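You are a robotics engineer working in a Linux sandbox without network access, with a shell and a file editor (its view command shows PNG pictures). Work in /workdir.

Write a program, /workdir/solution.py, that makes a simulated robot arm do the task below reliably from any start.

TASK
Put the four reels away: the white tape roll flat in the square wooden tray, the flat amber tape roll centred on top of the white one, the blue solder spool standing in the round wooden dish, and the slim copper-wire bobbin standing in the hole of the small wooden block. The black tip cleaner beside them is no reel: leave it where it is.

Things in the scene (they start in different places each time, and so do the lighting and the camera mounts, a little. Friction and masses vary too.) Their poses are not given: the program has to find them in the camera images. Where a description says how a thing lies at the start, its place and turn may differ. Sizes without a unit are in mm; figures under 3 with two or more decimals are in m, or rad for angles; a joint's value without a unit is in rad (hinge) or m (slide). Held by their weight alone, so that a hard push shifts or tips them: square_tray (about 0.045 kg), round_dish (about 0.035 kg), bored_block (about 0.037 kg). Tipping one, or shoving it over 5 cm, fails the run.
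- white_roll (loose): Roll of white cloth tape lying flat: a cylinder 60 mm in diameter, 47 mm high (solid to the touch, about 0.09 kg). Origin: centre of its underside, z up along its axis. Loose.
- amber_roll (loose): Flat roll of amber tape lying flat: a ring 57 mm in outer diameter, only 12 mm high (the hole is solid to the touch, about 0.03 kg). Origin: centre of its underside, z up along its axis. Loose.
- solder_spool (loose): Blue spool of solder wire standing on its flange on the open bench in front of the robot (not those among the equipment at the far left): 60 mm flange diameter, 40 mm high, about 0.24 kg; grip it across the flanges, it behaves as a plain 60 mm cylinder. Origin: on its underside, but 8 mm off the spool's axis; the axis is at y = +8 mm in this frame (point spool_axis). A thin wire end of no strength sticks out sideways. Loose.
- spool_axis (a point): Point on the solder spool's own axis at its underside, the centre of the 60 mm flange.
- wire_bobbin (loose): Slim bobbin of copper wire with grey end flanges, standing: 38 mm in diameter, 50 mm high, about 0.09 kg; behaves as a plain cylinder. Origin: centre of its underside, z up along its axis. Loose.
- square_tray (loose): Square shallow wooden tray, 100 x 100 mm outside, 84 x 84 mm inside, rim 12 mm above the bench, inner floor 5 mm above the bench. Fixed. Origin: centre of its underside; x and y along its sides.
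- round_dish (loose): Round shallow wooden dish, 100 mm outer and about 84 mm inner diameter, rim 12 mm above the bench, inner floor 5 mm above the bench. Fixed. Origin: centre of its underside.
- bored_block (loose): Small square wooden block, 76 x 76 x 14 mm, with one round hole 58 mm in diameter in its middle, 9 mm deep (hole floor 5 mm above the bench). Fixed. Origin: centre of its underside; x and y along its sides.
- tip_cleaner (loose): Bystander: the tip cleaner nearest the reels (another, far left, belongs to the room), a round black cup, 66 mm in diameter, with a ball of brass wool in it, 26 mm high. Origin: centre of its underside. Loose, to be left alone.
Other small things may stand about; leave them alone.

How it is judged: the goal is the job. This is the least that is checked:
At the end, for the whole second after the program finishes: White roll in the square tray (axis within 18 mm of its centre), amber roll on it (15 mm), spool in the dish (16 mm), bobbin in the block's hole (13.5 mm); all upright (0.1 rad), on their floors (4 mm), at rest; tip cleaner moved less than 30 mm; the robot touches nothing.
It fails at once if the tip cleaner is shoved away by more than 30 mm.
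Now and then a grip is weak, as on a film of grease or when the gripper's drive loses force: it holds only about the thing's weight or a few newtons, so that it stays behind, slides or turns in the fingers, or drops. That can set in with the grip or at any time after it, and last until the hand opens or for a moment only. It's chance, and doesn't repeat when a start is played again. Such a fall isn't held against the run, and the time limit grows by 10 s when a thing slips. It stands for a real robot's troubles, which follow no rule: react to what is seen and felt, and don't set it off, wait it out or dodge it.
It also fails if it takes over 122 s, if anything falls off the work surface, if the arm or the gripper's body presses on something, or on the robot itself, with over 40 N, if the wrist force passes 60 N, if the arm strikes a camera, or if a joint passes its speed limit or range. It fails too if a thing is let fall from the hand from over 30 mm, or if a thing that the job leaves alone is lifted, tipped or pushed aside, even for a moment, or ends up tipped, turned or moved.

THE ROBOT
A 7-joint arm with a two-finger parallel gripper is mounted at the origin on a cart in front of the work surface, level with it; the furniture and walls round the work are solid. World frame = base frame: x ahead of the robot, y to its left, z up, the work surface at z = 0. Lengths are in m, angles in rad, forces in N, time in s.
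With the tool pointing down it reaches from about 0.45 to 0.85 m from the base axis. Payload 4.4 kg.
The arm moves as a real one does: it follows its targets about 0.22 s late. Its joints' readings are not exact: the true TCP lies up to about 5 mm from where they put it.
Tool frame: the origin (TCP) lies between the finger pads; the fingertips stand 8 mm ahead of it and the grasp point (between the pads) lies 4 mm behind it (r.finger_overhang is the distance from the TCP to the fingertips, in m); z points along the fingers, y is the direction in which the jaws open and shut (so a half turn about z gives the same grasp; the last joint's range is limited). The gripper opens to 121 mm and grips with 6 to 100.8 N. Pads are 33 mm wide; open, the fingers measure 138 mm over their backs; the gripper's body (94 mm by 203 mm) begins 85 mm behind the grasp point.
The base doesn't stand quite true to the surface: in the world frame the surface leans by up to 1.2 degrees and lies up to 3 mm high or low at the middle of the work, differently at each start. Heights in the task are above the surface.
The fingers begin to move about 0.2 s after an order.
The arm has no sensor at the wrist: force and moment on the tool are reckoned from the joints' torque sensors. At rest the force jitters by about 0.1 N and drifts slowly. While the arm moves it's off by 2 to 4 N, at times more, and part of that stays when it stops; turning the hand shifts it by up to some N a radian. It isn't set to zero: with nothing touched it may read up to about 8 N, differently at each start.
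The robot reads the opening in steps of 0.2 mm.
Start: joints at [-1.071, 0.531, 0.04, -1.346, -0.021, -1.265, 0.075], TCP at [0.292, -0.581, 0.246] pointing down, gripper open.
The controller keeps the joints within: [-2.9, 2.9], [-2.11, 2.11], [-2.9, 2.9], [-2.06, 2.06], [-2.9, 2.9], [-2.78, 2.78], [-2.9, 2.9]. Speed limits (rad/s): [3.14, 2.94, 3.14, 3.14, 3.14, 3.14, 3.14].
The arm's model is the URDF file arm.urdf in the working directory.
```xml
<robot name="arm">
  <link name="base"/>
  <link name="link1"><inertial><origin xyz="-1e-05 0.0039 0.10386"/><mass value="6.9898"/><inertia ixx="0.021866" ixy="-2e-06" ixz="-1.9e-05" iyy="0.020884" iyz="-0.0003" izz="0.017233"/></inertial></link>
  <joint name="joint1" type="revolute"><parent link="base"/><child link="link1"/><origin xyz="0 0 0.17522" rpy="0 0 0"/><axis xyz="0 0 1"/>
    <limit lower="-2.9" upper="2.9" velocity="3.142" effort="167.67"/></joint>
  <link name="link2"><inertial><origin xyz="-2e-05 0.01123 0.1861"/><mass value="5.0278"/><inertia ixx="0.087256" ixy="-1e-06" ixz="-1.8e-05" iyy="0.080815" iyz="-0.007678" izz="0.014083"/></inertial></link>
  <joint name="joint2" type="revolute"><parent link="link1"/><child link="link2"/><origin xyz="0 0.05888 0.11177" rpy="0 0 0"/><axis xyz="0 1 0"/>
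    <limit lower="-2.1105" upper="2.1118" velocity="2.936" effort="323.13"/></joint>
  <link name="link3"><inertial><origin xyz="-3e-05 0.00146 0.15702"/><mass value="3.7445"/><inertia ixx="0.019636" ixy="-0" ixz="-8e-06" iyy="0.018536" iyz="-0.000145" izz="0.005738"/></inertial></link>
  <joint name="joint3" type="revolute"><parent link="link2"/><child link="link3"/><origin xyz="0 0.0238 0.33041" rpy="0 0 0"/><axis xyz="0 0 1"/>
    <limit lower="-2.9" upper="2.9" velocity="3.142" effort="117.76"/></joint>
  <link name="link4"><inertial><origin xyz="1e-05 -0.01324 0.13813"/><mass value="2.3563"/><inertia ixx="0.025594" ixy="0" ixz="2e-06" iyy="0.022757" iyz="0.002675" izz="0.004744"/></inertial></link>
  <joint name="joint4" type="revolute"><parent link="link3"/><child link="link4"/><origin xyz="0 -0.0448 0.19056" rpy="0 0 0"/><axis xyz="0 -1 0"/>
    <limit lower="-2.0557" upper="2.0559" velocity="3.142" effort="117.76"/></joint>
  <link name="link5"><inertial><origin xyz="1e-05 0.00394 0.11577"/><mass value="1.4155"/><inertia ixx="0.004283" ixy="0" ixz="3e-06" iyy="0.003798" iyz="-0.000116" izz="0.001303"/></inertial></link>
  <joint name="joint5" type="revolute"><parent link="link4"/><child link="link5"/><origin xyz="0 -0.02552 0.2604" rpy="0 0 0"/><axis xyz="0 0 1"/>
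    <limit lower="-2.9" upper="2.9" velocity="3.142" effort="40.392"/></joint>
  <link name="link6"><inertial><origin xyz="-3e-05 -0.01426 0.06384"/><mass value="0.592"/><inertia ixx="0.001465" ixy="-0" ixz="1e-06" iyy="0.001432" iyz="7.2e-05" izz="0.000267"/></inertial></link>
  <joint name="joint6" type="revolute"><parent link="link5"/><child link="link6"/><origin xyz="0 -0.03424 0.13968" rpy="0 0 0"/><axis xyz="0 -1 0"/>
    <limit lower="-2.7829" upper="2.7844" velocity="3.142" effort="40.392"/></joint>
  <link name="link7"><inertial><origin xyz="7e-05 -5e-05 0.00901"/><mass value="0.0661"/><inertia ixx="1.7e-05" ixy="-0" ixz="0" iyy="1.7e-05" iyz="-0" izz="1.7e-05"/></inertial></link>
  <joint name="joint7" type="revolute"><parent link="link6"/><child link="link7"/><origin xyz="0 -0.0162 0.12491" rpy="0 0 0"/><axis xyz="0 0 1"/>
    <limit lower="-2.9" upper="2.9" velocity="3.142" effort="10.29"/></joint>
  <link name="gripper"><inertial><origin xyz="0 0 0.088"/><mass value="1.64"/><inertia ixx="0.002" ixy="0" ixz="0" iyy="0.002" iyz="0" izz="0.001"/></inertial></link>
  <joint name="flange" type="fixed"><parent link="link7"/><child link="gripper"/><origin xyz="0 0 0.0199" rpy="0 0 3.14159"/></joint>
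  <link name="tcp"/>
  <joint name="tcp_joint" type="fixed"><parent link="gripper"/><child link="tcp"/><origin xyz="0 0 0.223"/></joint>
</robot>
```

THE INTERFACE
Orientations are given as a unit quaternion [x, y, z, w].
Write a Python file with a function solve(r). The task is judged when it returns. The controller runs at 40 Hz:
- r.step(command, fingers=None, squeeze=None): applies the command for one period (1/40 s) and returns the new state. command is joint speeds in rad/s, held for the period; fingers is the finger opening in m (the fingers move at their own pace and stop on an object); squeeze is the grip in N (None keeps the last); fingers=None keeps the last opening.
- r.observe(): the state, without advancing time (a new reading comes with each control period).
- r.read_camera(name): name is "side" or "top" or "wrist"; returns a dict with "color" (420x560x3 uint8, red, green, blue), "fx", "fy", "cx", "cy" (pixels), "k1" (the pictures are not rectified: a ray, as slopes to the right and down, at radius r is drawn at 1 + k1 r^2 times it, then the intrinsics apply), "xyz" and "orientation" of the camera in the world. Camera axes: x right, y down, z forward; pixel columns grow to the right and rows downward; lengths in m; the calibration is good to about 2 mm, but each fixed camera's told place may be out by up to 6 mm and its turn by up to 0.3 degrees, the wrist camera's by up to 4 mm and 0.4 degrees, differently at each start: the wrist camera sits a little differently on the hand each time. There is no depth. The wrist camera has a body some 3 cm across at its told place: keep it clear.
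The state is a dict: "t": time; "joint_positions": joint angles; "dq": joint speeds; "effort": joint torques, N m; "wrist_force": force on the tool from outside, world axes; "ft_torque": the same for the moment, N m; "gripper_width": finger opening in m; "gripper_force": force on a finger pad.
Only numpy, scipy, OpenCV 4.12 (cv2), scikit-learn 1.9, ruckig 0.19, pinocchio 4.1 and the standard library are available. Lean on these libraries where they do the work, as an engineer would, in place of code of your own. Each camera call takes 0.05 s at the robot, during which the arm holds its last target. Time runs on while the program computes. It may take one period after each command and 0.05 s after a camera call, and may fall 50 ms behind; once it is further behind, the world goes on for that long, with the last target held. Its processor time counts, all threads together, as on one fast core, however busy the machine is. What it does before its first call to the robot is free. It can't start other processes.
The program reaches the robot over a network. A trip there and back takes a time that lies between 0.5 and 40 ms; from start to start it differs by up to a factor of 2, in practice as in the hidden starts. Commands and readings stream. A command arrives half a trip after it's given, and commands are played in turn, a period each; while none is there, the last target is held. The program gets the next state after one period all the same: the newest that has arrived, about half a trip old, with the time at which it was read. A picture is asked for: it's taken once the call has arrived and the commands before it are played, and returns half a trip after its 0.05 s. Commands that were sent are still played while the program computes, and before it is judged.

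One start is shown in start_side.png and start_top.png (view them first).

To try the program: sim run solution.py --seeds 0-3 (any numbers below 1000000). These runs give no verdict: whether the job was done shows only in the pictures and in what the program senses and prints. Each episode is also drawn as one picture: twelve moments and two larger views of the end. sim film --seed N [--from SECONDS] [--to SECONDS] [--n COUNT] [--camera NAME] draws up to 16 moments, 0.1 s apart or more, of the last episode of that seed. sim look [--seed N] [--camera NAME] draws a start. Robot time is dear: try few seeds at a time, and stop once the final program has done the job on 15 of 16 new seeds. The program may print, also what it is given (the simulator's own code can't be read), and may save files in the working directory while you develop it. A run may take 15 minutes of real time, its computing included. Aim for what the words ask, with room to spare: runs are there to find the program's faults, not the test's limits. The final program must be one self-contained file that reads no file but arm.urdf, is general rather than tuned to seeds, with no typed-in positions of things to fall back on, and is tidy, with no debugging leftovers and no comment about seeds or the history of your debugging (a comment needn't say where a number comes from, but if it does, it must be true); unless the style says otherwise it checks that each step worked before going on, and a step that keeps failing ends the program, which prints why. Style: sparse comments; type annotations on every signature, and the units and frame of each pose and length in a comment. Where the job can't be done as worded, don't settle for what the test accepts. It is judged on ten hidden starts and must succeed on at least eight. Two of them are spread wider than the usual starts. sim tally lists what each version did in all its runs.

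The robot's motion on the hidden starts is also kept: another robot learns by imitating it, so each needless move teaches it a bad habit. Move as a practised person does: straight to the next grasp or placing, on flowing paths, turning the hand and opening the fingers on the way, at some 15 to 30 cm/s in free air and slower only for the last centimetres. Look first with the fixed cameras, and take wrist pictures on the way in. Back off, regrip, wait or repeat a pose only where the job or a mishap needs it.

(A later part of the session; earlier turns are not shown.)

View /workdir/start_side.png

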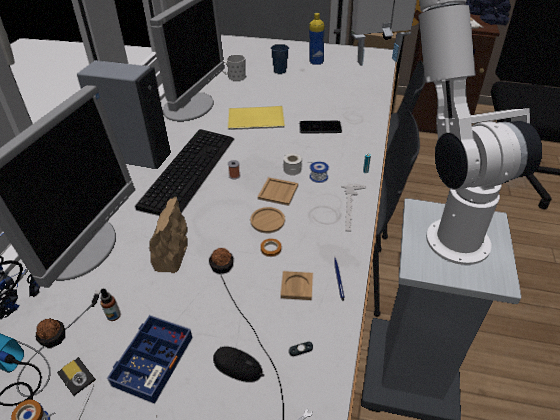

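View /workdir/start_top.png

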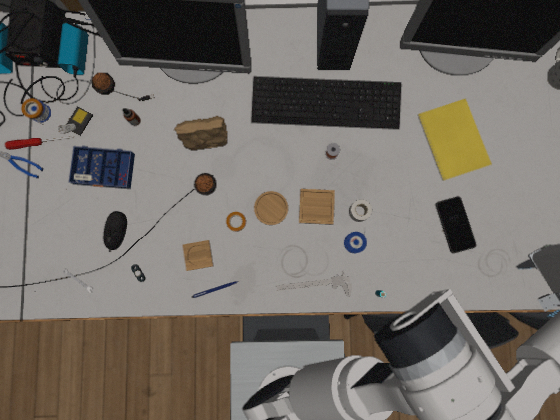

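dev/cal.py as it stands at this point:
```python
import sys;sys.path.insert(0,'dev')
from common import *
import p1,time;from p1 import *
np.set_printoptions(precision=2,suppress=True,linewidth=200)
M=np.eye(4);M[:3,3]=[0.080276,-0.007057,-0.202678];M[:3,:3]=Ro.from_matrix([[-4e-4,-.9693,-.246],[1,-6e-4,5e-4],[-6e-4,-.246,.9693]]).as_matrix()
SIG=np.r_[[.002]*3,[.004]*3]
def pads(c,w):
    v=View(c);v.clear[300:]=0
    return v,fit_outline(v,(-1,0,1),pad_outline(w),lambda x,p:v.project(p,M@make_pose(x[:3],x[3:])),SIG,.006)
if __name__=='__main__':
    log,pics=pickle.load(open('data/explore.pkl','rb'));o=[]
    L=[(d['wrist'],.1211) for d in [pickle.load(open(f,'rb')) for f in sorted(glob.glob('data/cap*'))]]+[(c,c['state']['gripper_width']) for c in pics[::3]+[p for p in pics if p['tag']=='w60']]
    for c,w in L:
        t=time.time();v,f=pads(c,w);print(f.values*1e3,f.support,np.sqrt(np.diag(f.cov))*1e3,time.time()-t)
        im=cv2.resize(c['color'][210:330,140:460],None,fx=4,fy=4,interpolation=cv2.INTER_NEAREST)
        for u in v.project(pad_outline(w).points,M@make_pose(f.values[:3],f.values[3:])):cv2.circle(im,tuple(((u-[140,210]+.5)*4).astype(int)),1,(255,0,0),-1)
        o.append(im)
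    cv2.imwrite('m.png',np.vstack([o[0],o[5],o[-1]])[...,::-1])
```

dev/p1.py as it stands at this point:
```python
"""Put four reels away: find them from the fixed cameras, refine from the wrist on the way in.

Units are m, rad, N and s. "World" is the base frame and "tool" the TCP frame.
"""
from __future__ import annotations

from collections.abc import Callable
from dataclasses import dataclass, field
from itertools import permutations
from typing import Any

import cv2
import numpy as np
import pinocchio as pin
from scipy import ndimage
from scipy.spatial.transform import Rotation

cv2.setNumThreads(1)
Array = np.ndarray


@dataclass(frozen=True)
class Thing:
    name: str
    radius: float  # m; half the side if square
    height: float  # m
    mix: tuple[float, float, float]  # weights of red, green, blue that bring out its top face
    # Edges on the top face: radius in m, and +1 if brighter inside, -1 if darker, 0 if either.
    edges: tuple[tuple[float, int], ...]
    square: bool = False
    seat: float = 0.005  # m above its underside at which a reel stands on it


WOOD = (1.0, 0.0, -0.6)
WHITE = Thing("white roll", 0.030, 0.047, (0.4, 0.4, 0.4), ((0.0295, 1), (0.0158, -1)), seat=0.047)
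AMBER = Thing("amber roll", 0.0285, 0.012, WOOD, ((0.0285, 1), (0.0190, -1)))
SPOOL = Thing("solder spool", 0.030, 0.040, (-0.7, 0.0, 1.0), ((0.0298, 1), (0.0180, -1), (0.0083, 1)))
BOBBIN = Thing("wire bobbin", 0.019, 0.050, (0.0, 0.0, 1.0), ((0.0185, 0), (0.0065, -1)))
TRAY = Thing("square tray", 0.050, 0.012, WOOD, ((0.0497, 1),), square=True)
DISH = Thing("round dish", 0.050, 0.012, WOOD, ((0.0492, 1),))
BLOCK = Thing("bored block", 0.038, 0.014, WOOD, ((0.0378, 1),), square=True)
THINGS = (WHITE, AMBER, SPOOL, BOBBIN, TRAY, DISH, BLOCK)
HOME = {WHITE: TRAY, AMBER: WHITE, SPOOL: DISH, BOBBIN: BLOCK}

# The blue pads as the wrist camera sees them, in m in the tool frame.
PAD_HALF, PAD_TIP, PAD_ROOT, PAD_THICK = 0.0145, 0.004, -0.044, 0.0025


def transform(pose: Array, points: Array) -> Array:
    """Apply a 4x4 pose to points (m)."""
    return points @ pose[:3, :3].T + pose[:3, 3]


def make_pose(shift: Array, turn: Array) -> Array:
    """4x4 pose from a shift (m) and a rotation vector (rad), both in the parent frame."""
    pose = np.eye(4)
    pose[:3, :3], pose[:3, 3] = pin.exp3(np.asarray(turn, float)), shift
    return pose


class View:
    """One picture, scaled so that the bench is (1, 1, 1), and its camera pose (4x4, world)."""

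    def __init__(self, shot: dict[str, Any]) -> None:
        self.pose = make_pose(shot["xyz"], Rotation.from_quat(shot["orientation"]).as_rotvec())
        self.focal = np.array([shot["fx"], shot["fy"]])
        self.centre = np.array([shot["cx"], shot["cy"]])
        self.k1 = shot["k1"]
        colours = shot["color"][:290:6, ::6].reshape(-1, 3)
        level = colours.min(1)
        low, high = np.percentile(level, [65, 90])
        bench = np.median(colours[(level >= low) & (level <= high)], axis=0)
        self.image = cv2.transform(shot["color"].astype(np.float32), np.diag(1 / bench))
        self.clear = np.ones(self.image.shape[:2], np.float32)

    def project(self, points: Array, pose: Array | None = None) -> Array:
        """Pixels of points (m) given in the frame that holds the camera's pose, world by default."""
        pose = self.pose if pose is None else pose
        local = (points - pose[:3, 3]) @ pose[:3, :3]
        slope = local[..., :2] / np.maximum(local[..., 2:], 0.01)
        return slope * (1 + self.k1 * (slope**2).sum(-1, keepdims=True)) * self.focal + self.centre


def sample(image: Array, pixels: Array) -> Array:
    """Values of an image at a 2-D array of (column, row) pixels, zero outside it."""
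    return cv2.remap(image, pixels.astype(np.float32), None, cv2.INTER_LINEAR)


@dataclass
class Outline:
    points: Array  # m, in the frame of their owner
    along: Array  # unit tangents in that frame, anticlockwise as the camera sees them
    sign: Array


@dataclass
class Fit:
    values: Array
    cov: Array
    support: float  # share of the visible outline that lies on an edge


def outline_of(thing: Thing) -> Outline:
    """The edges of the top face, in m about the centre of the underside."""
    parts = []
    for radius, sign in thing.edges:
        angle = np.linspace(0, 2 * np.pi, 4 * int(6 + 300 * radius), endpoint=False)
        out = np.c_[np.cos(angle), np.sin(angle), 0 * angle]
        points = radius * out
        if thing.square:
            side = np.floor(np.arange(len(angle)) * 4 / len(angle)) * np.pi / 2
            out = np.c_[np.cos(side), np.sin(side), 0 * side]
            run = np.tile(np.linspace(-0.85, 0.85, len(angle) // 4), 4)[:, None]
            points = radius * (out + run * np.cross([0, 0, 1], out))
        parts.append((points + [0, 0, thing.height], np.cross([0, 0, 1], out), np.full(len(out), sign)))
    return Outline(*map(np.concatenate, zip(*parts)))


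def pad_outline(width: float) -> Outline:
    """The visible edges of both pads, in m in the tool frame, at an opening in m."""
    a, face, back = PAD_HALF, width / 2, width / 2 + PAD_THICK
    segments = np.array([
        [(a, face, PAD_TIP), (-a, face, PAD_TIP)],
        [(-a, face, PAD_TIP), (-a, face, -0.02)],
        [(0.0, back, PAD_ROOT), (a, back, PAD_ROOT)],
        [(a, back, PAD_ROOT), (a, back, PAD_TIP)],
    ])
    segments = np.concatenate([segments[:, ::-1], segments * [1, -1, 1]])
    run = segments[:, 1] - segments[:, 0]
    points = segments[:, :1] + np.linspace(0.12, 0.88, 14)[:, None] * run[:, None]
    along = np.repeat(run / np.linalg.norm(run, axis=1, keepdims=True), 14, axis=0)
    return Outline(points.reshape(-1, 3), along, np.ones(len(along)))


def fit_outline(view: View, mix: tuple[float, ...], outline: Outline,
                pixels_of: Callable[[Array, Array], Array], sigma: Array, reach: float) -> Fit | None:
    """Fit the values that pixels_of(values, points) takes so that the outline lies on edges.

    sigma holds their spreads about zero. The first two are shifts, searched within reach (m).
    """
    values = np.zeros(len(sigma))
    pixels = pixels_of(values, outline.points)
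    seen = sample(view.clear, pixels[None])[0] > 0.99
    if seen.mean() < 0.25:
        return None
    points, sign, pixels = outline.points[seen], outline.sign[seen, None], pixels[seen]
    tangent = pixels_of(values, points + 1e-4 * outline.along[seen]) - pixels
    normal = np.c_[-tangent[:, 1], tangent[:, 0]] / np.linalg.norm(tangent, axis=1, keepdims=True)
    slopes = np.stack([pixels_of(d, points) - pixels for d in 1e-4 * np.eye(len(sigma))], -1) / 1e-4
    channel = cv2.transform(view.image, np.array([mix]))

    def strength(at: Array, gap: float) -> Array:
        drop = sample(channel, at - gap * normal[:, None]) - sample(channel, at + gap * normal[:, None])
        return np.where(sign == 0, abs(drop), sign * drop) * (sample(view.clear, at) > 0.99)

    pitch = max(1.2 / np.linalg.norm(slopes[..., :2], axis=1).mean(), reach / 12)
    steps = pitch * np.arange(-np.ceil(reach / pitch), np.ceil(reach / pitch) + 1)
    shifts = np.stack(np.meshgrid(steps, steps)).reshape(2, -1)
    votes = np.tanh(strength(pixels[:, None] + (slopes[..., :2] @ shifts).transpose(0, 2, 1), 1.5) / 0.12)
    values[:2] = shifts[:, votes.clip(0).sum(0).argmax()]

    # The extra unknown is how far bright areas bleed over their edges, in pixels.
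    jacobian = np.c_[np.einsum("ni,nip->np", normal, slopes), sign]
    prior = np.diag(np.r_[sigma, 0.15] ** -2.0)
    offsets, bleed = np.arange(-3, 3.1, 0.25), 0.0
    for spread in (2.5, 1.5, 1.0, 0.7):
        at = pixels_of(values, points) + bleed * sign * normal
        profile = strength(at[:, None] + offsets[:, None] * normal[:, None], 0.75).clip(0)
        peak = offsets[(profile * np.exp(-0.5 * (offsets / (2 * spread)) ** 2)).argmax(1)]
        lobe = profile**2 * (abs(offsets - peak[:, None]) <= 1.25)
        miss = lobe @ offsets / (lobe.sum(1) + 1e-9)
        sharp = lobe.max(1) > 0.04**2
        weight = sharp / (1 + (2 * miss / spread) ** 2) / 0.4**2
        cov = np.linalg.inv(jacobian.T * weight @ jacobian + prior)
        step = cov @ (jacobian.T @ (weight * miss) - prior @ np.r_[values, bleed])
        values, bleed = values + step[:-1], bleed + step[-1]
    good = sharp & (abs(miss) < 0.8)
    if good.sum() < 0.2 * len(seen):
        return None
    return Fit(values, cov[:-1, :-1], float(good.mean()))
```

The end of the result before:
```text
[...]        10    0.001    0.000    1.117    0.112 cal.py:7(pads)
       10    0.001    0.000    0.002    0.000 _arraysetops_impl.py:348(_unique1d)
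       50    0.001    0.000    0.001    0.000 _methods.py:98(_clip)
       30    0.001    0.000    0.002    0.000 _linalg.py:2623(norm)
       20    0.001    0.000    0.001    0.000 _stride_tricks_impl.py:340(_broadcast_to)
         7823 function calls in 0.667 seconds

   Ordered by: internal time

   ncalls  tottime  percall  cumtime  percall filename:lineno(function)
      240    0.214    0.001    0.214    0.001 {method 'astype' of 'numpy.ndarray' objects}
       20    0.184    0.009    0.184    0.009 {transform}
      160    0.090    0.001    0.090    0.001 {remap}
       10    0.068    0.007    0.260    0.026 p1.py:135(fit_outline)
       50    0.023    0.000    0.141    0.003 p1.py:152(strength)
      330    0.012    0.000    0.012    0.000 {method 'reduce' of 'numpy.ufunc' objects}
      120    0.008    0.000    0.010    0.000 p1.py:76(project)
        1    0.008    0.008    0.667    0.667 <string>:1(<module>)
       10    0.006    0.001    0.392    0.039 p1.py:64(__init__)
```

```bash
cd /workdir; python3 - <<'E'
s=open('dev/p1.py').read()
s=s.replace("0.0145, 0.004, -0.044, 0.0025","0.0155, 0.006, -0.0493, 0.0028")
s=s.replace('''        bench = np.median(colours[(level >= low) & (level <= high)], axis=0)
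        self.image = cv2.transform(shot["color"].astype(np.float32), np.diag(1 / bench))
        self.clear = np.ones(self.image.shape[:2], np.float32)
''','''        self.bench = np.median(colours[(level >= low) & (level <= high)], axis=0).astype(np.float32)
        self.image = np.ascontiguousarray(shot["color"])
        self.clear = np.full(self.image.shape[:2], 255, np.uint8)
''')
s=s.replace('"""One picture, scaled so that the bench is (1, 1, 1), and its camera pose (4x4, world)."""','"""One picture, the bench\'s colour in it, its unhidden part and the camera\'s pose (4x4, world)."""')
s=s.replace("[0] > 0.99","[0] == 255").replace("at) > 0.99)","at) == 255)")
s=s.replace("    channel = cv2.transform(view.image, np.array([mix]))\n","    gains = np.float32(mix) / view.bench\n")
s=s.replace("""        drop = sample(channel, at - gap * normal[:, None]) - sample(channel, at + gap * normal[:, None])
""","""        inner, outer = (sample(view.image, at + d * normal[:, None]) @ gains for d in (-gap, gap))
        drop = inner - outer
""").replace("reach / 12","reach / 9")
open('dev/p1.py','w').write(s)
E
sed -i 's/\[.002\]\*3/[.003]*3/; s/SIG,.006/SIG,.008/' dev/cal.py; export OPENBLAS_NUM_THREADS=1; python3 dev/cal.py
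```

View /workdir/m.png

```text
[ 2.49 -5.03  0.73  1.51  1.37  0.07] 0.2767857142857143 [0.83 0.75 0.27 3.7  3.66 2.2 ] 0.018301010131835938
[ 2.58 -2.27 -0.3   0.61 -0.06 -5.34] 0.2767857142857143 [0.82 0.75 0.28 3.67 3.64 2.14] 0.054781436920166016
[ 3.17 -5.3  -0.66  1.89  0.86  2.85] 0.26785714285714285 [0.83 0.75 0.3  3.71 3.65 2.22] 0.04296302795410156
[ 6.11 -4.03  0.4   0.86  1.22 -0.75] 0.2857142857142857 [0.84 0.75 0.31 3.72 3.67 2.29] 0.03463387489318848
[ 2.51 -5.1   0.59  1.39  1.18  2.12] 0.2767857142857143 [0.84 0.75 0.28 3.73 3.7  2.2 ] 0.027107715606689453
[1.75 0.46 0.01 0.19 0.99 7.7 ] 0.25 [0.84 0.85 0.28 3.81 3.75 2.97] 0.03241729736328125
[ 2.45 -4.96  0.45  1.01  0.46 -2.13] 0.2767857142857143 [0.84 0.75 0.31 3.74 3.72 2.36] 0.029912233352661133
[ 2.45 -4.94  0.69  0.94  1.35 -0.62] 0.2857142857142857 [0.83 0.76 0.27 3.75 3.68 2.25] 0.029361724853515625
[ 1.72 -0.13 -0.02  0.06  1.01  3.1 ] 0.24107142857142858 [0.84 0.88 0.28 3.81 3.75 3.48] 0.02401447296142578
[ 1.72  0.6   0.22 -0.05  1.22  5.87] 0.23214285714285715 [0.84 0.85 0.28 3.81 3.75 3.12] 0.029302120208740234
[1.68 1.22 0.11 0.03 0.97 8.67] 0.22321428571428573 [0.85 0.84 0.3  3.82 3.76 2.77] 0.032012939453125
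[-4.33 -4.26  0.51  1.19 -1.77 -0.17] 0.25 [0.8  0.76 0.36 3.73 3.67 2.18] 0.03197646141052246
[ 1.78  0.69  0.44 -0.06  1.58  9.1 ] 0.24107142857142858 [0.85 0.84 0.29 3.81 3.75 2.93] 0.02994680404663086
[-5.72 -2.48  1.39 -0.09 -2.1   3.36] 0.3125 [0.8  0.75 0.36 3.71 3.65 2.02] 0.05344033241271973
Traceback (most recent call last):
  File "/workdir/dev/cal.py", line 14, in <module>
    t=time.time();v,f=pads(c,w);print(f.values*1e3,f.support,np.sqrt(np.diag(f.cov))*1e3,time.time()-t)
                                      ^^^^^^^^
AttributeError: 'NoneType' object has no attribute 'values'
```

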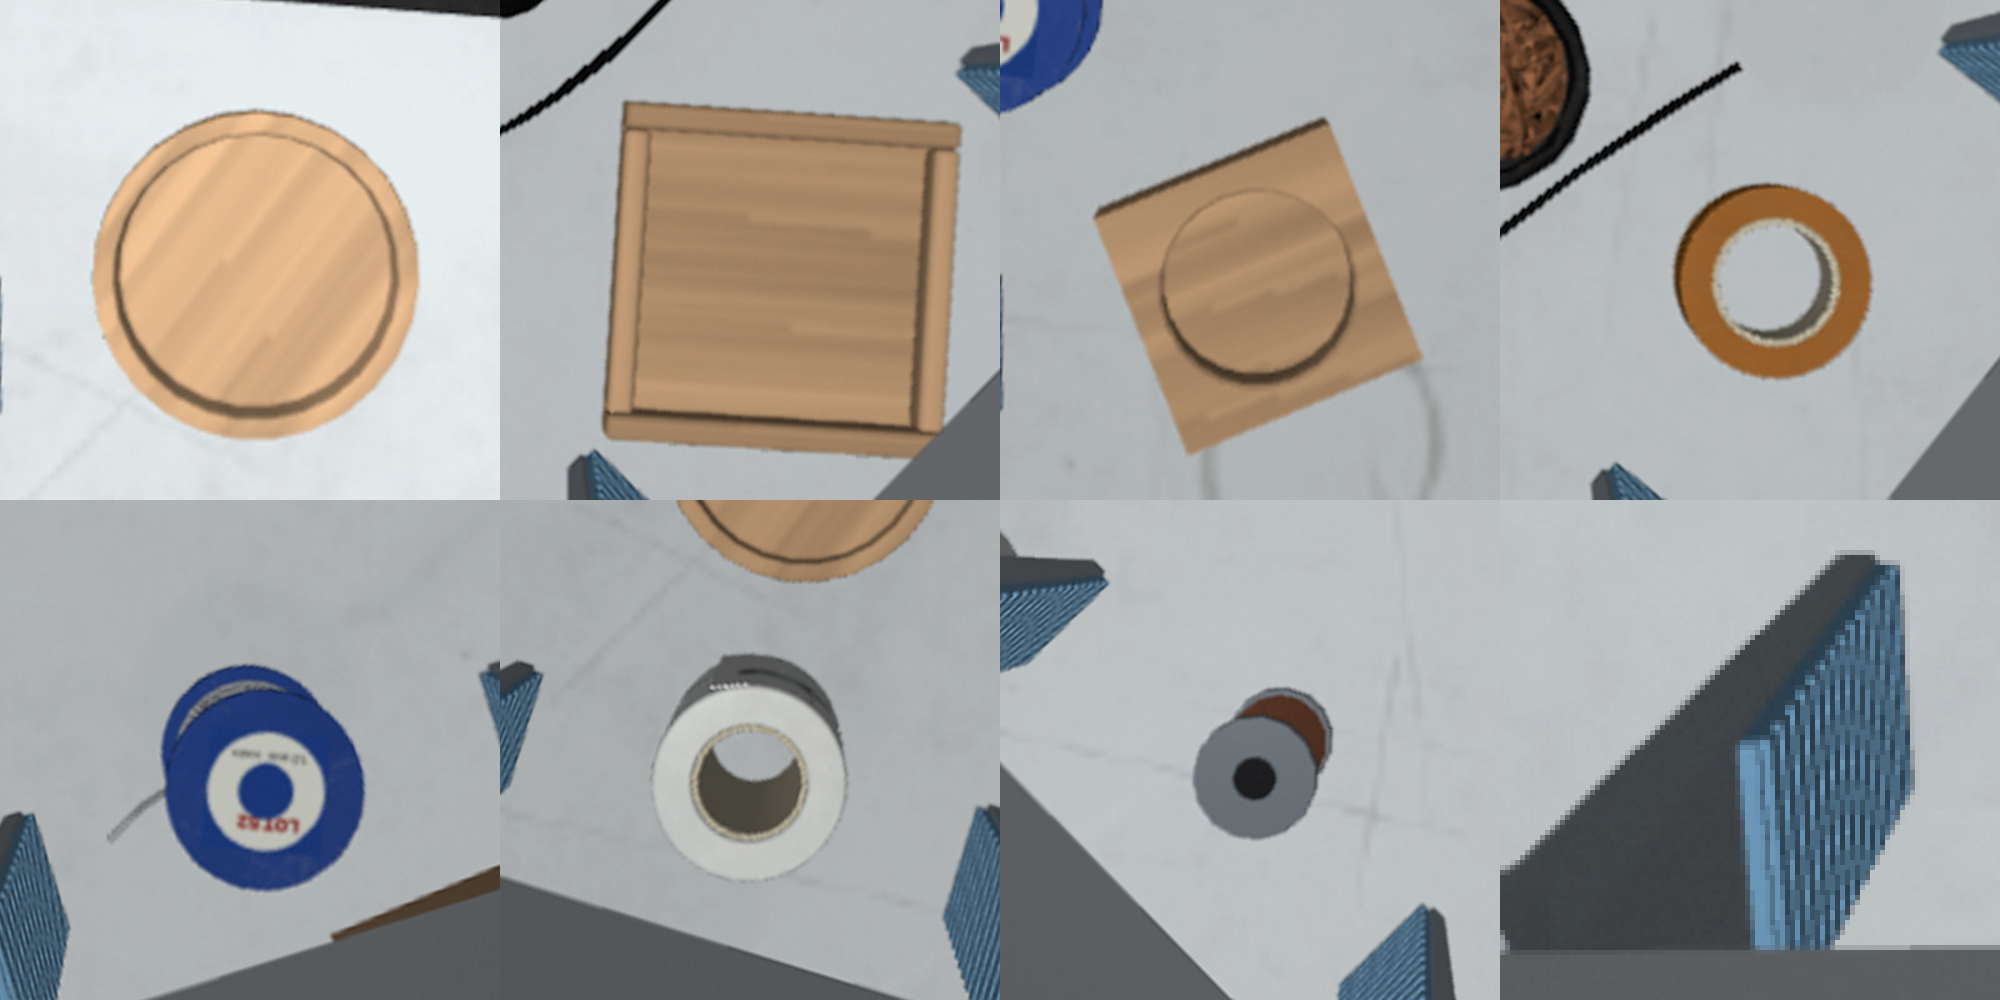

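```bash
cd /workdir; sed -i 's/\[segments\[:, ::-1\], segments \* \[1, -1, 1\]\]/[segments, segments[:, ::-1] * [1, -1, 1]]/' dev/p1.py; export OPENBLAS_NUM_THREADS=1; rm m.png; python3 dev/cal.py
```

View /workdir/m.png

```text
[-1.89 -3.09 -0.08  1.69  4.25  2.68] 1.0 [0.25 0.54 0.11 2.73 1.18 0.92] 0.019432783126831055
[-0.47 -1.07  1.06  1.3   2.03  0.94] 1.0 [0.25 0.54 0.11 2.73 1.19 0.94] 0.017595291137695312
[-0.48 -3.51 -1.87  0.95 -2.02 -3.06] 1.0 [0.25 0.54 0.11 2.72 1.19 0.93] 0.0171051025390625
[ 2.56 -2.42 -0.43  1.5   0.75  2.09] 1.0 [0.25 0.54 0.11 2.72 1.18 0.94] 0.02040266990661621
[-1.79 -3.07 -0.1   1.82  3.64  2.37] 1.0 [0.25 0.54 0.11 2.72 1.18 0.93] 0.01889824867248535
[-1.75 -3.08 -0.1   1.78  3.52  2.67] 1.0 [0.25 0.54 0.11 2.72 1.18 0.93] 0.04006147384643555
[-1.75 -3.04 -0.11  2.02  3.51  2.64] 1.0 [0.25 0.54 0.11 2.73 1.18 0.93] 0.02264118194580078
[-1.87 -3.04 -0.13  2.01  4.11  2.41] 1.0 [0.25 0.54 0.11 2.71 1.18 0.93] 0.01897144317626953
[-1.75 -3.09 -0.1   1.74  3.53  2.51] 1.0 [0.25 0.54 0.11 2.72 1.18 0.93] 0.0858907699584961
[-1.76 -3.1  -0.02  1.58  3.59  2.47] 1.0 [0.25 0.54 0.11 2.74 1.18 0.93] 0.07108426094055176
[-1.75 -3.11 -0.03  1.47  3.52  2.37] 1.0 [0.25 0.54 0.11 2.74 1.18 0.93] 0.11371469497680664
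[-1.77 -3.1  -0.03  1.46  3.62  2.42] 1.0 [0.25 0.54 0.11 2.75 1.18 0.93] 0.0788717269897461
[-1.74 -3.15 -0.01  1.18  3.45  2.38] 1.0 [0.25 0.54 0.11 2.72 1.17 0.93] 0.10833144187927246
[-1.75 -3.13 -0.01  1.29  3.51  2.51] 1.0 [0.25 0.54 0.11 2.73 1.18 0.93] 0.10186076164245605
[-2.01 -3.45 -0.24  0.4   4.73  2.1 ] 1.0 [0.21 0.65 0.18 3.28 1.04 2.02] 0.08074212074279785
```

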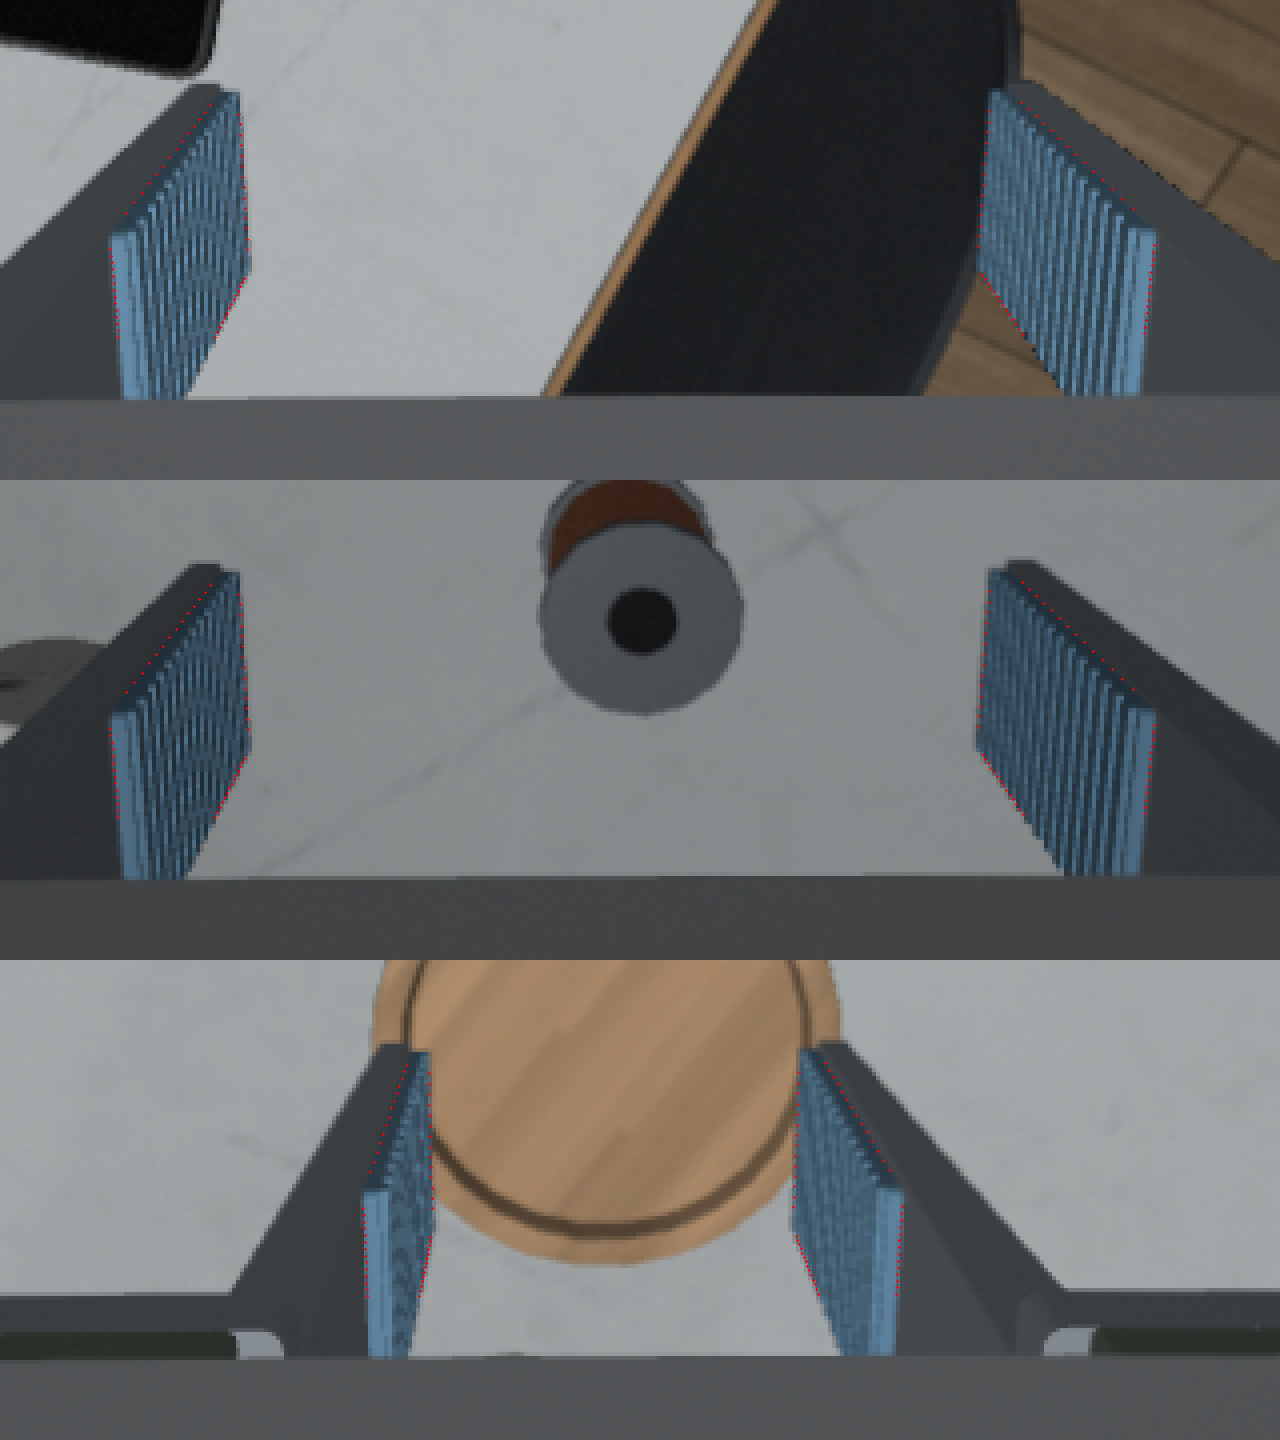

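```bash
cd /workdir; cat > dev/cal2.py <<'E'
import sys;sys.path.insert(0,'dev')
from cal import *
log,pics=pickle.load(open('data/explore.pkl','rb'))
P={DISH: [0.682, -0.22,0], TRAY: [0.344, 0.412,-.06], BLOCK: [0.434, -0.004,.37], AMBER: [0.57, 0.196,0], SPOOL: [0.52, 0.074,0], WHITE: [0.578, -0.204,0], BOBBIN: [0.522, -0.324,0]}
_,f=pads(pickle.load(open('data/cap_0_85921.pkl','rb'))['wrist'],.1211);E=make_pose(f.values[:3],f.values[3:])
for th,p in P.items():
    print(th.name);A=[];B=[]
    for k,c in enumerate(pics):
        v=View(c);v.pose=v.pose@E;w=c['state']['gripper_width'];v.clear[292:]=0
        for s in(-1,1):
            pts=np.array([[x,s*y,z] for x in(-.019,.019) for y in(w/2-.002,w/2+.012) for z in(.009,-.08)])
            cv2.fillConvexPoly(v.clear,cv2.convexHull(v.project(pts,M@E).astype('i4')),0)
        f=fit_outline(v,th.mix,outline_of(th),lambda x,q:v.project(transform(make_pose(np.r_[p[:2],.002]+x[:3],[0,0,p[2]+x[3]]),q)),np.array([.02,.02,.02,.1 if th.square else 1e-4]),.012)
        if f and f.support>.5:
            X=np.r_[p[:2],.002]+f.values[:3];sd=np.sqrt(np.diag(f.cov))
            print('  ',k,c['tag'],'mov' if np.abs(c['state']['dq']).max()>.03 else '   ',X*1e3,round(f.support,2),sd*1e3)
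            if sd[2]<.004:
                d=X+[0,0,th.height]-v.pose[:3,3];d/=np.linalg.norm(d);Q=np.eye(3)-np.outer(d,d);A.append(Q);B.append(Q@X)
    X=np.linalg.lstsq(np.vstack(A),np.hstack(B))[0];print(' tri',X*1e3,np.linalg.norm((np.vstack(A)@X-np.hstack(B)).reshape(-1,3),axis=1)*1e3)
E
OPENBLAS_NUM_THREADS=1 python3 dev/cal2.py
```

```text
round dish
   0 bobbin mov [ 676.76 -221.44    1.19] 1.0 [1.53 2.41 3.41 0.1 ]
   1 bobbin     [ 677.19 -220.34   -0.9 ] 1.0 [0.32 0.49 1.06 0.1 ]
   2 bobbin mov [ 677.18 -220.56   -0.54] 1.0 [0.3  0.46 0.93 0.1 ]
   3 bobbin     [ 677.34 -220.78   -0.51] 1.0 [0.26 0.4  0.7  0.1 ]
   4 white mov [ 677.21 -220.11   -1.94] 1.0 [0.22 0.31 0.98 0.1 ]
   5 white     [ 676.67 -220.54   -2.69] 1.0 [0.1  0.06 1.   0.1 ]
   6 white mov [ 676.72 -220.63   -2.56] 1.0 [0.09 0.06 0.87 0.1 ]
   7 white     [ 676.89 -220.83   -2.15] 1.0 [0.08 0.05 0.63 0.1 ]
   8 touch     [ 676.53 -221.88   -1.43] 1.0 [0.07 0.34 0.53 0.1 ]
   9 dish mov [ 676.07 -221.48   -3.08] 1.0 [0.1  0.33 0.97 0.1 ]
   10 dish     [ 676.45 -220.74   -2.04] 1.0 [0.27 0.08 1.13 0.1 ]
   11 dish mov [ 676.57 -220.82   -1.86] 1.0 [0.26 0.07 0.99 0.1 ]
   12 dish     [ 676.78 -221.     -1.51] 1.0 [0.22 0.06 0.73 0.1 ]
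   13 w60     [ 676.82 -221.09   -1.41] 0.97 [0.22 0.08 0.75 0.1 ]
   14 block mov [ 676.2  -221.43   -3.52] 1.0 [0.12 0.32 0.95 0.1 ]
 tri [ 676.84 -220.73   -0.17] [0.59 0.15 0.23 0.46 0.08 0.35 0.26 0.12 0.29 0.5  0.11 0.2  0.42 0.48 0.97]
square tray
   23 amber     [336.56 408.93   6.09] 0.88 [10.77  4.47 16.25  6.57]
   26 tray mov [335.88 407.84   4.11] 0.9 [0.54 0.18 1.07 2.34]
   27 tray     [336.74 405.45   2.3 ] 0.99 [0.18 0.22 1.11 1.95]
   28 tray mov [336.84 405.48   2.48] 0.99 [0.16 0.21 0.98 1.84]
   29 tray     [337.11 405.75   3.35] 0.89 [0.14 0.18 0.72 1.84]
 tri [338.1  407.05   8.68] [0.29 0.33 0.17 0.21]
bored block
   15 block     [426.07  -5.71   3.2 ] 1.0 [0.36 0.08 1.45 2.68]
   16 block mov [426.16  -5.66   3.12] 1.0 [0.34 0.08 1.28 2.5 ]
   17 block     [426.56  -5.59   3.34] 1.0 [0.29 0.07 0.94 2.18]
   18 spool mov [426.17  -5.71   3.16] 1.0 [0.49 0.21 1.44 2.74]
   19 spool     [426.04  -6.19   2.54] 0.86 [0.91 0.7  2.07 5.73]
   20 spool mov [427.04  -5.09   5.  ] 0.82 [ 6.36  7.45 17.44  5.46]
 tri [426.4   -5.68   3.6 ] [0.22 0.1  0.25 0.08 0.22]
amber roll
   15 block     [562.35 194.07   1.97] 0.82 [0.13 0.41 0.75 0.1 ]
   16 block mov [562.25 192.95   4.37] 1.0 [0.1  0.31 0.52 0.1 ]
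   17 block     [562.68 193.45   3.66] 1.0 [0.14 0.45 0.73 0.1 ]
   18 spool mov [562.16 193.2    3.48] 0.89 [0.08 0.3  0.67 0.1 ]
   19 spool     [562.24 193.08   3.35] 1.0 [0.08 0.17 0.63 0.1 ]
   20 spool mov [562.38 192.89   4.  ] 1.0 [0.07 0.16 0.55 0.1 ]
   21 spool     [562.68 192.84   4.43] 1.0 [0.06 0.14 0.4  0.1 ]
   22 amber mov [562.17 192.81   3.48] 1.0 [0.08 0.08 0.57 0.1 ]
   23 amber     [561.53 191.52  -1.02] 0.82 [0.13 0.18 0.9  0.1 ]
   24 amber mov [561.71 191.61  -0.18] 0.85 [0.12 0.17 0.79 0.1 ]
   25 amber     [562.32 192.11   3.04] 0.92 [0.1  0.14 0.54 0.1 ]
   26 tray mov [563.47 186.54  -6.56] 0.73 [0.27 0.54 1.1  0.1 ]
 tri [562.33 192.69   4.59] [0.33 0.16 0.2  0.23 0.08 0.11 0.38 0.02 0.09 0.18 0.33 0.59]
solder spool
   14 block mov [510.18  75.36   0.21] 0.87 [0.28 0.42 0.67 0.1 ]
   15 block     [511.    73.15  -2.12] 0.95 [0.05 0.13 0.5  0.1 ]
   16 block mov [511.14  73.23  -1.99] 0.97 [0.04 0.12 0.43 0.1 ]
   17 block     [511.47  73.2   -0.8 ] 0.98 [0.04 0.1  0.3  0.1 ]
   18 spool mov [510.68  72.32  -1.48] 0.95 [0.07 0.08 0.49 0.1 ]
   19 spool     [509.58  71.02  -2.54] 0.96 [0.15 0.08 0.56 0.1 ]
   20 spool mov [509.77  70.98  -1.91] 0.98 [0.15 0.08 0.5  0.1 ]
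   21 spool     [510.06  71.03  -0.87] 0.99 [0.12 0.07 0.36 0.1 ]
   22 amber mov [509.43  69.81  -2.41] 0.98 [0.17 0.18 0.58 0.1 ]
 tri [511.59  71.87   4.48] [1.02 0.48 0.33 0.14 0.28 0.08 0.12 0.36 0.03]
white roll
   0 bobbin mov [ 573.15 -197.48   -7.35] 0.89 [1.43 3.16 3.89 0.1 ]
   4 white mov [ 570.74 -202.02   -5.85] 0.67 [0.18 0.43 1.21 0.1 ]
   5 white     [ 569.8  -203.24   -5.28] 0.84 [0.23 0.08 0.71 0.1 ]
   6 white mov [ 569.93 -203.32   -4.63] 0.86 [0.2  0.07 0.59 0.1 ]
   7 white     [ 570.5  -203.49   -3.28] 0.8 [0.22 0.07 0.51 0.1 ]
   9 dish mov [ 566.86 -206.25  -12.23] 0.74 [1.67 0.89 3.89 0.1 ]
   14 block mov [ 569.18 -204.77   -6.4 ] 0.78 [0.18 0.23 0.68 0.1 ]
   15 block     [ 570.08 -208.02   -8.22] 0.99 [0.12 0.35 0.52 0.1 ]
   16 block mov [ 569.87 -206.76   -5.84] 1.0 [0.32 1.06 1.63 0.1 ]
   18 spool mov [ 569.55 -208.14   -7.09] 1.0 [0.3  2.57 3.46 0.1 ]
 tri [ 570.41 -203.51   -2.02] [1.4  0.87 0.33 0.33 0.52 1.24 0.12 1.4  1.31 1.32]
wire bobbin
   0 bobbin mov [ 515.56 -326.96    0.98] 0.97 [0.24 0.76 1.39 0.1 ]
   1 bobbin     [ 516.24 -326.66    1.26] 0.97 [0.24 0.2  1.05 0.1 ]
   2 bobbin mov [ 516.37 -326.77    1.17] 0.97 [0.22 0.19 0.9  0.1 ]
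   3 bobbin     [ 516.33 -326.85    0.2 ] 0.97 [0.19 0.16 0.64 0.1 ]
   4 white mov [ 516.19 -326.28    0.63] 0.97 [0.33 0.07 1.01 0.1 ]
   5 white     [ 514.91 -326.7    -2.28] 0.85 [0.79 0.7  1.82 0.1 ]
   6 white mov [ 514.95 -326.7    -2.08] 0.88 [0.8  0.71 1.68 0.1 ]
   7 white     [ 514.71 -327.17   -2.72] 0.87 [0.65 0.57 1.14 0.1 ]
   14 block mov [ 515.02 -325.88   -1.21] 0.94 [0.47 0.78 1.07 0.1 ]
 tri [ 515.64 -326.24   -1.03] [0.36 0.07 0.21 0.44 0.05 0.12 0.14 0.2  0.73]
```

```bash
cd /workdir; cat > dev/cal3.py <<'E'
import sys;sys.path.insert(0,'dev')
from cal import *
log,pics=pickle.load(open('data/explore.pkl','rb'))
P={DISH: ([0.6768, -0.2208],(3,7,12)),TRAY:([.338,.407],(27,28,29)),BLOCK:([.4264,-.0057],(15,16,17)), AMBER: ([0.5624, 0.1927],(21,23,25)), SPOOL: ([0.5113, 0.072],(17,19,21)), WHITE: ([0.571, -0.2036],(5,7,15)), BOBBIN: ([0.516, -0.3266],(1,3,4))}
_,f=pads(pickle.load(open('data/cap_0_85921.pkl','rb'))['wrist'],.1211);E=make_pose(f.values[:3],f.values[3:])
rows=[]
from dataclasses import replace
for th,(p,ks) in P.items():
    z=.0016+.0115*(p[1]+.07)-.005*(p[0]-.6);row=[]
    for k in ks:
        v=View(pics[k]);v.pose=v.pose@E;v.clear[292:]=0;out=[]
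        for e in th.edges+(((.0178,-1),) if th is WHITE else ()):
            f=fit_outline(v,th.mix,outline_of(replace(th,edges=(e,))),lambda x,q:v.project(transform(make_pose(np.r_[p+x[:2],z],[0,0,x[3]+(.37 if th is BLOCK else -.06)]),q*[1+x[2]/e[0],1+x[2]/e[0],1])),np.array([.02,.02,.02,.1 if th.square else 1e-4]),.002)
            if f:out.append(f'{e[0]*1e3:.1f}->{(e[0]+f.values[2])*1e3:.2f} ({f.support:.2f})')
        print(th.name,k,out)
        if not th.square:
            a,r=np.meshgrid(np.linspace(0,6.283,500),np.linspace(0,th.radius*1.3,300))
            im=sample(v.image,v.project(np.dstack([p[0]+r*np.cos(a),p[1]+r*np.sin(a),r*0+z+th.height])))@(np.float32(th.mix)/v.bench)
            row.append(np.clip(im*170,0,255))
    if row:rows.append(np.hstack(row))
cv2.imwrite('m.png',np.vstack(rows))
E
OPENBLAS_NUM_THREADS=1 python3 dev/cal3.py
```

View /workdir/m.png

```text
round dish 3 ['49.2->49.20 (1.00)']
round dish 7 ['49.2->48.90 (1.00)']
round dish 12 ['49.2->49.02 (1.00)']
square tray 27 ['49.7->48.80 (0.99)']
square tray 28 ['49.7->48.77 (0.99)']
square tray 29 ['49.7->48.77 (0.96)']
bored block 15 ['37.8->37.80 (1.00)']
bored block 16 ['37.8->37.79 (1.00)']
bored block 17 ['37.8->37.82 (1.00)']
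amber roll 21 ['28.5->28.24 (1.00)', '19.0->18.06 (0.75)']
amber roll 23 ['28.5->28.11 (1.00)', '19.0->18.02 (0.98)']
amber roll 25 ['28.5->28.12 (1.00)', '19.0->18.01 (0.80)']
solder spool 17 ['29.8->29.39 (0.96)', '18.0->17.54 (1.00)', '8.3->8.22 (1.00)']
solder spool 19 ['29.8->29.33 (0.95)', '18.0->17.60 (1.00)', '8.3->8.08 (1.00)']
solder spool 21 ['29.8->29.40 (0.98)', '18.0->17.56 (1.00)', '8.3->8.13 (1.00)']
white roll 5 ['29.5->28.79 (0.98)', '15.8->16.63 (0.72)', '17.8->16.69 (0.73)']
white roll 7 ['29.5->28.88 (0.96)', '15.8->16.55 (0.65)', '17.8->16.74 (0.70)']
white roll 15 ['29.5->28.66 (1.00)', '15.8->15.48 (0.95)', '17.8->16.67 (0.73)']
wire bobbin 1 ['18.5->18.61 (0.95)', '6.5->6.36 (1.00)']
wire bobbin 3 ['18.5->18.62 (0.98)', '6.5->6.39 (1.00)']
wire bobbin 4 ['18.5->18.60 (0.98)', '6.5->6.35 (1.00)']
[ WARN:0@1.527] global loadsave.cpp:1063 imwrite_ Unsupported depth image for selected encoder is fallbacked to CV_8U.
```

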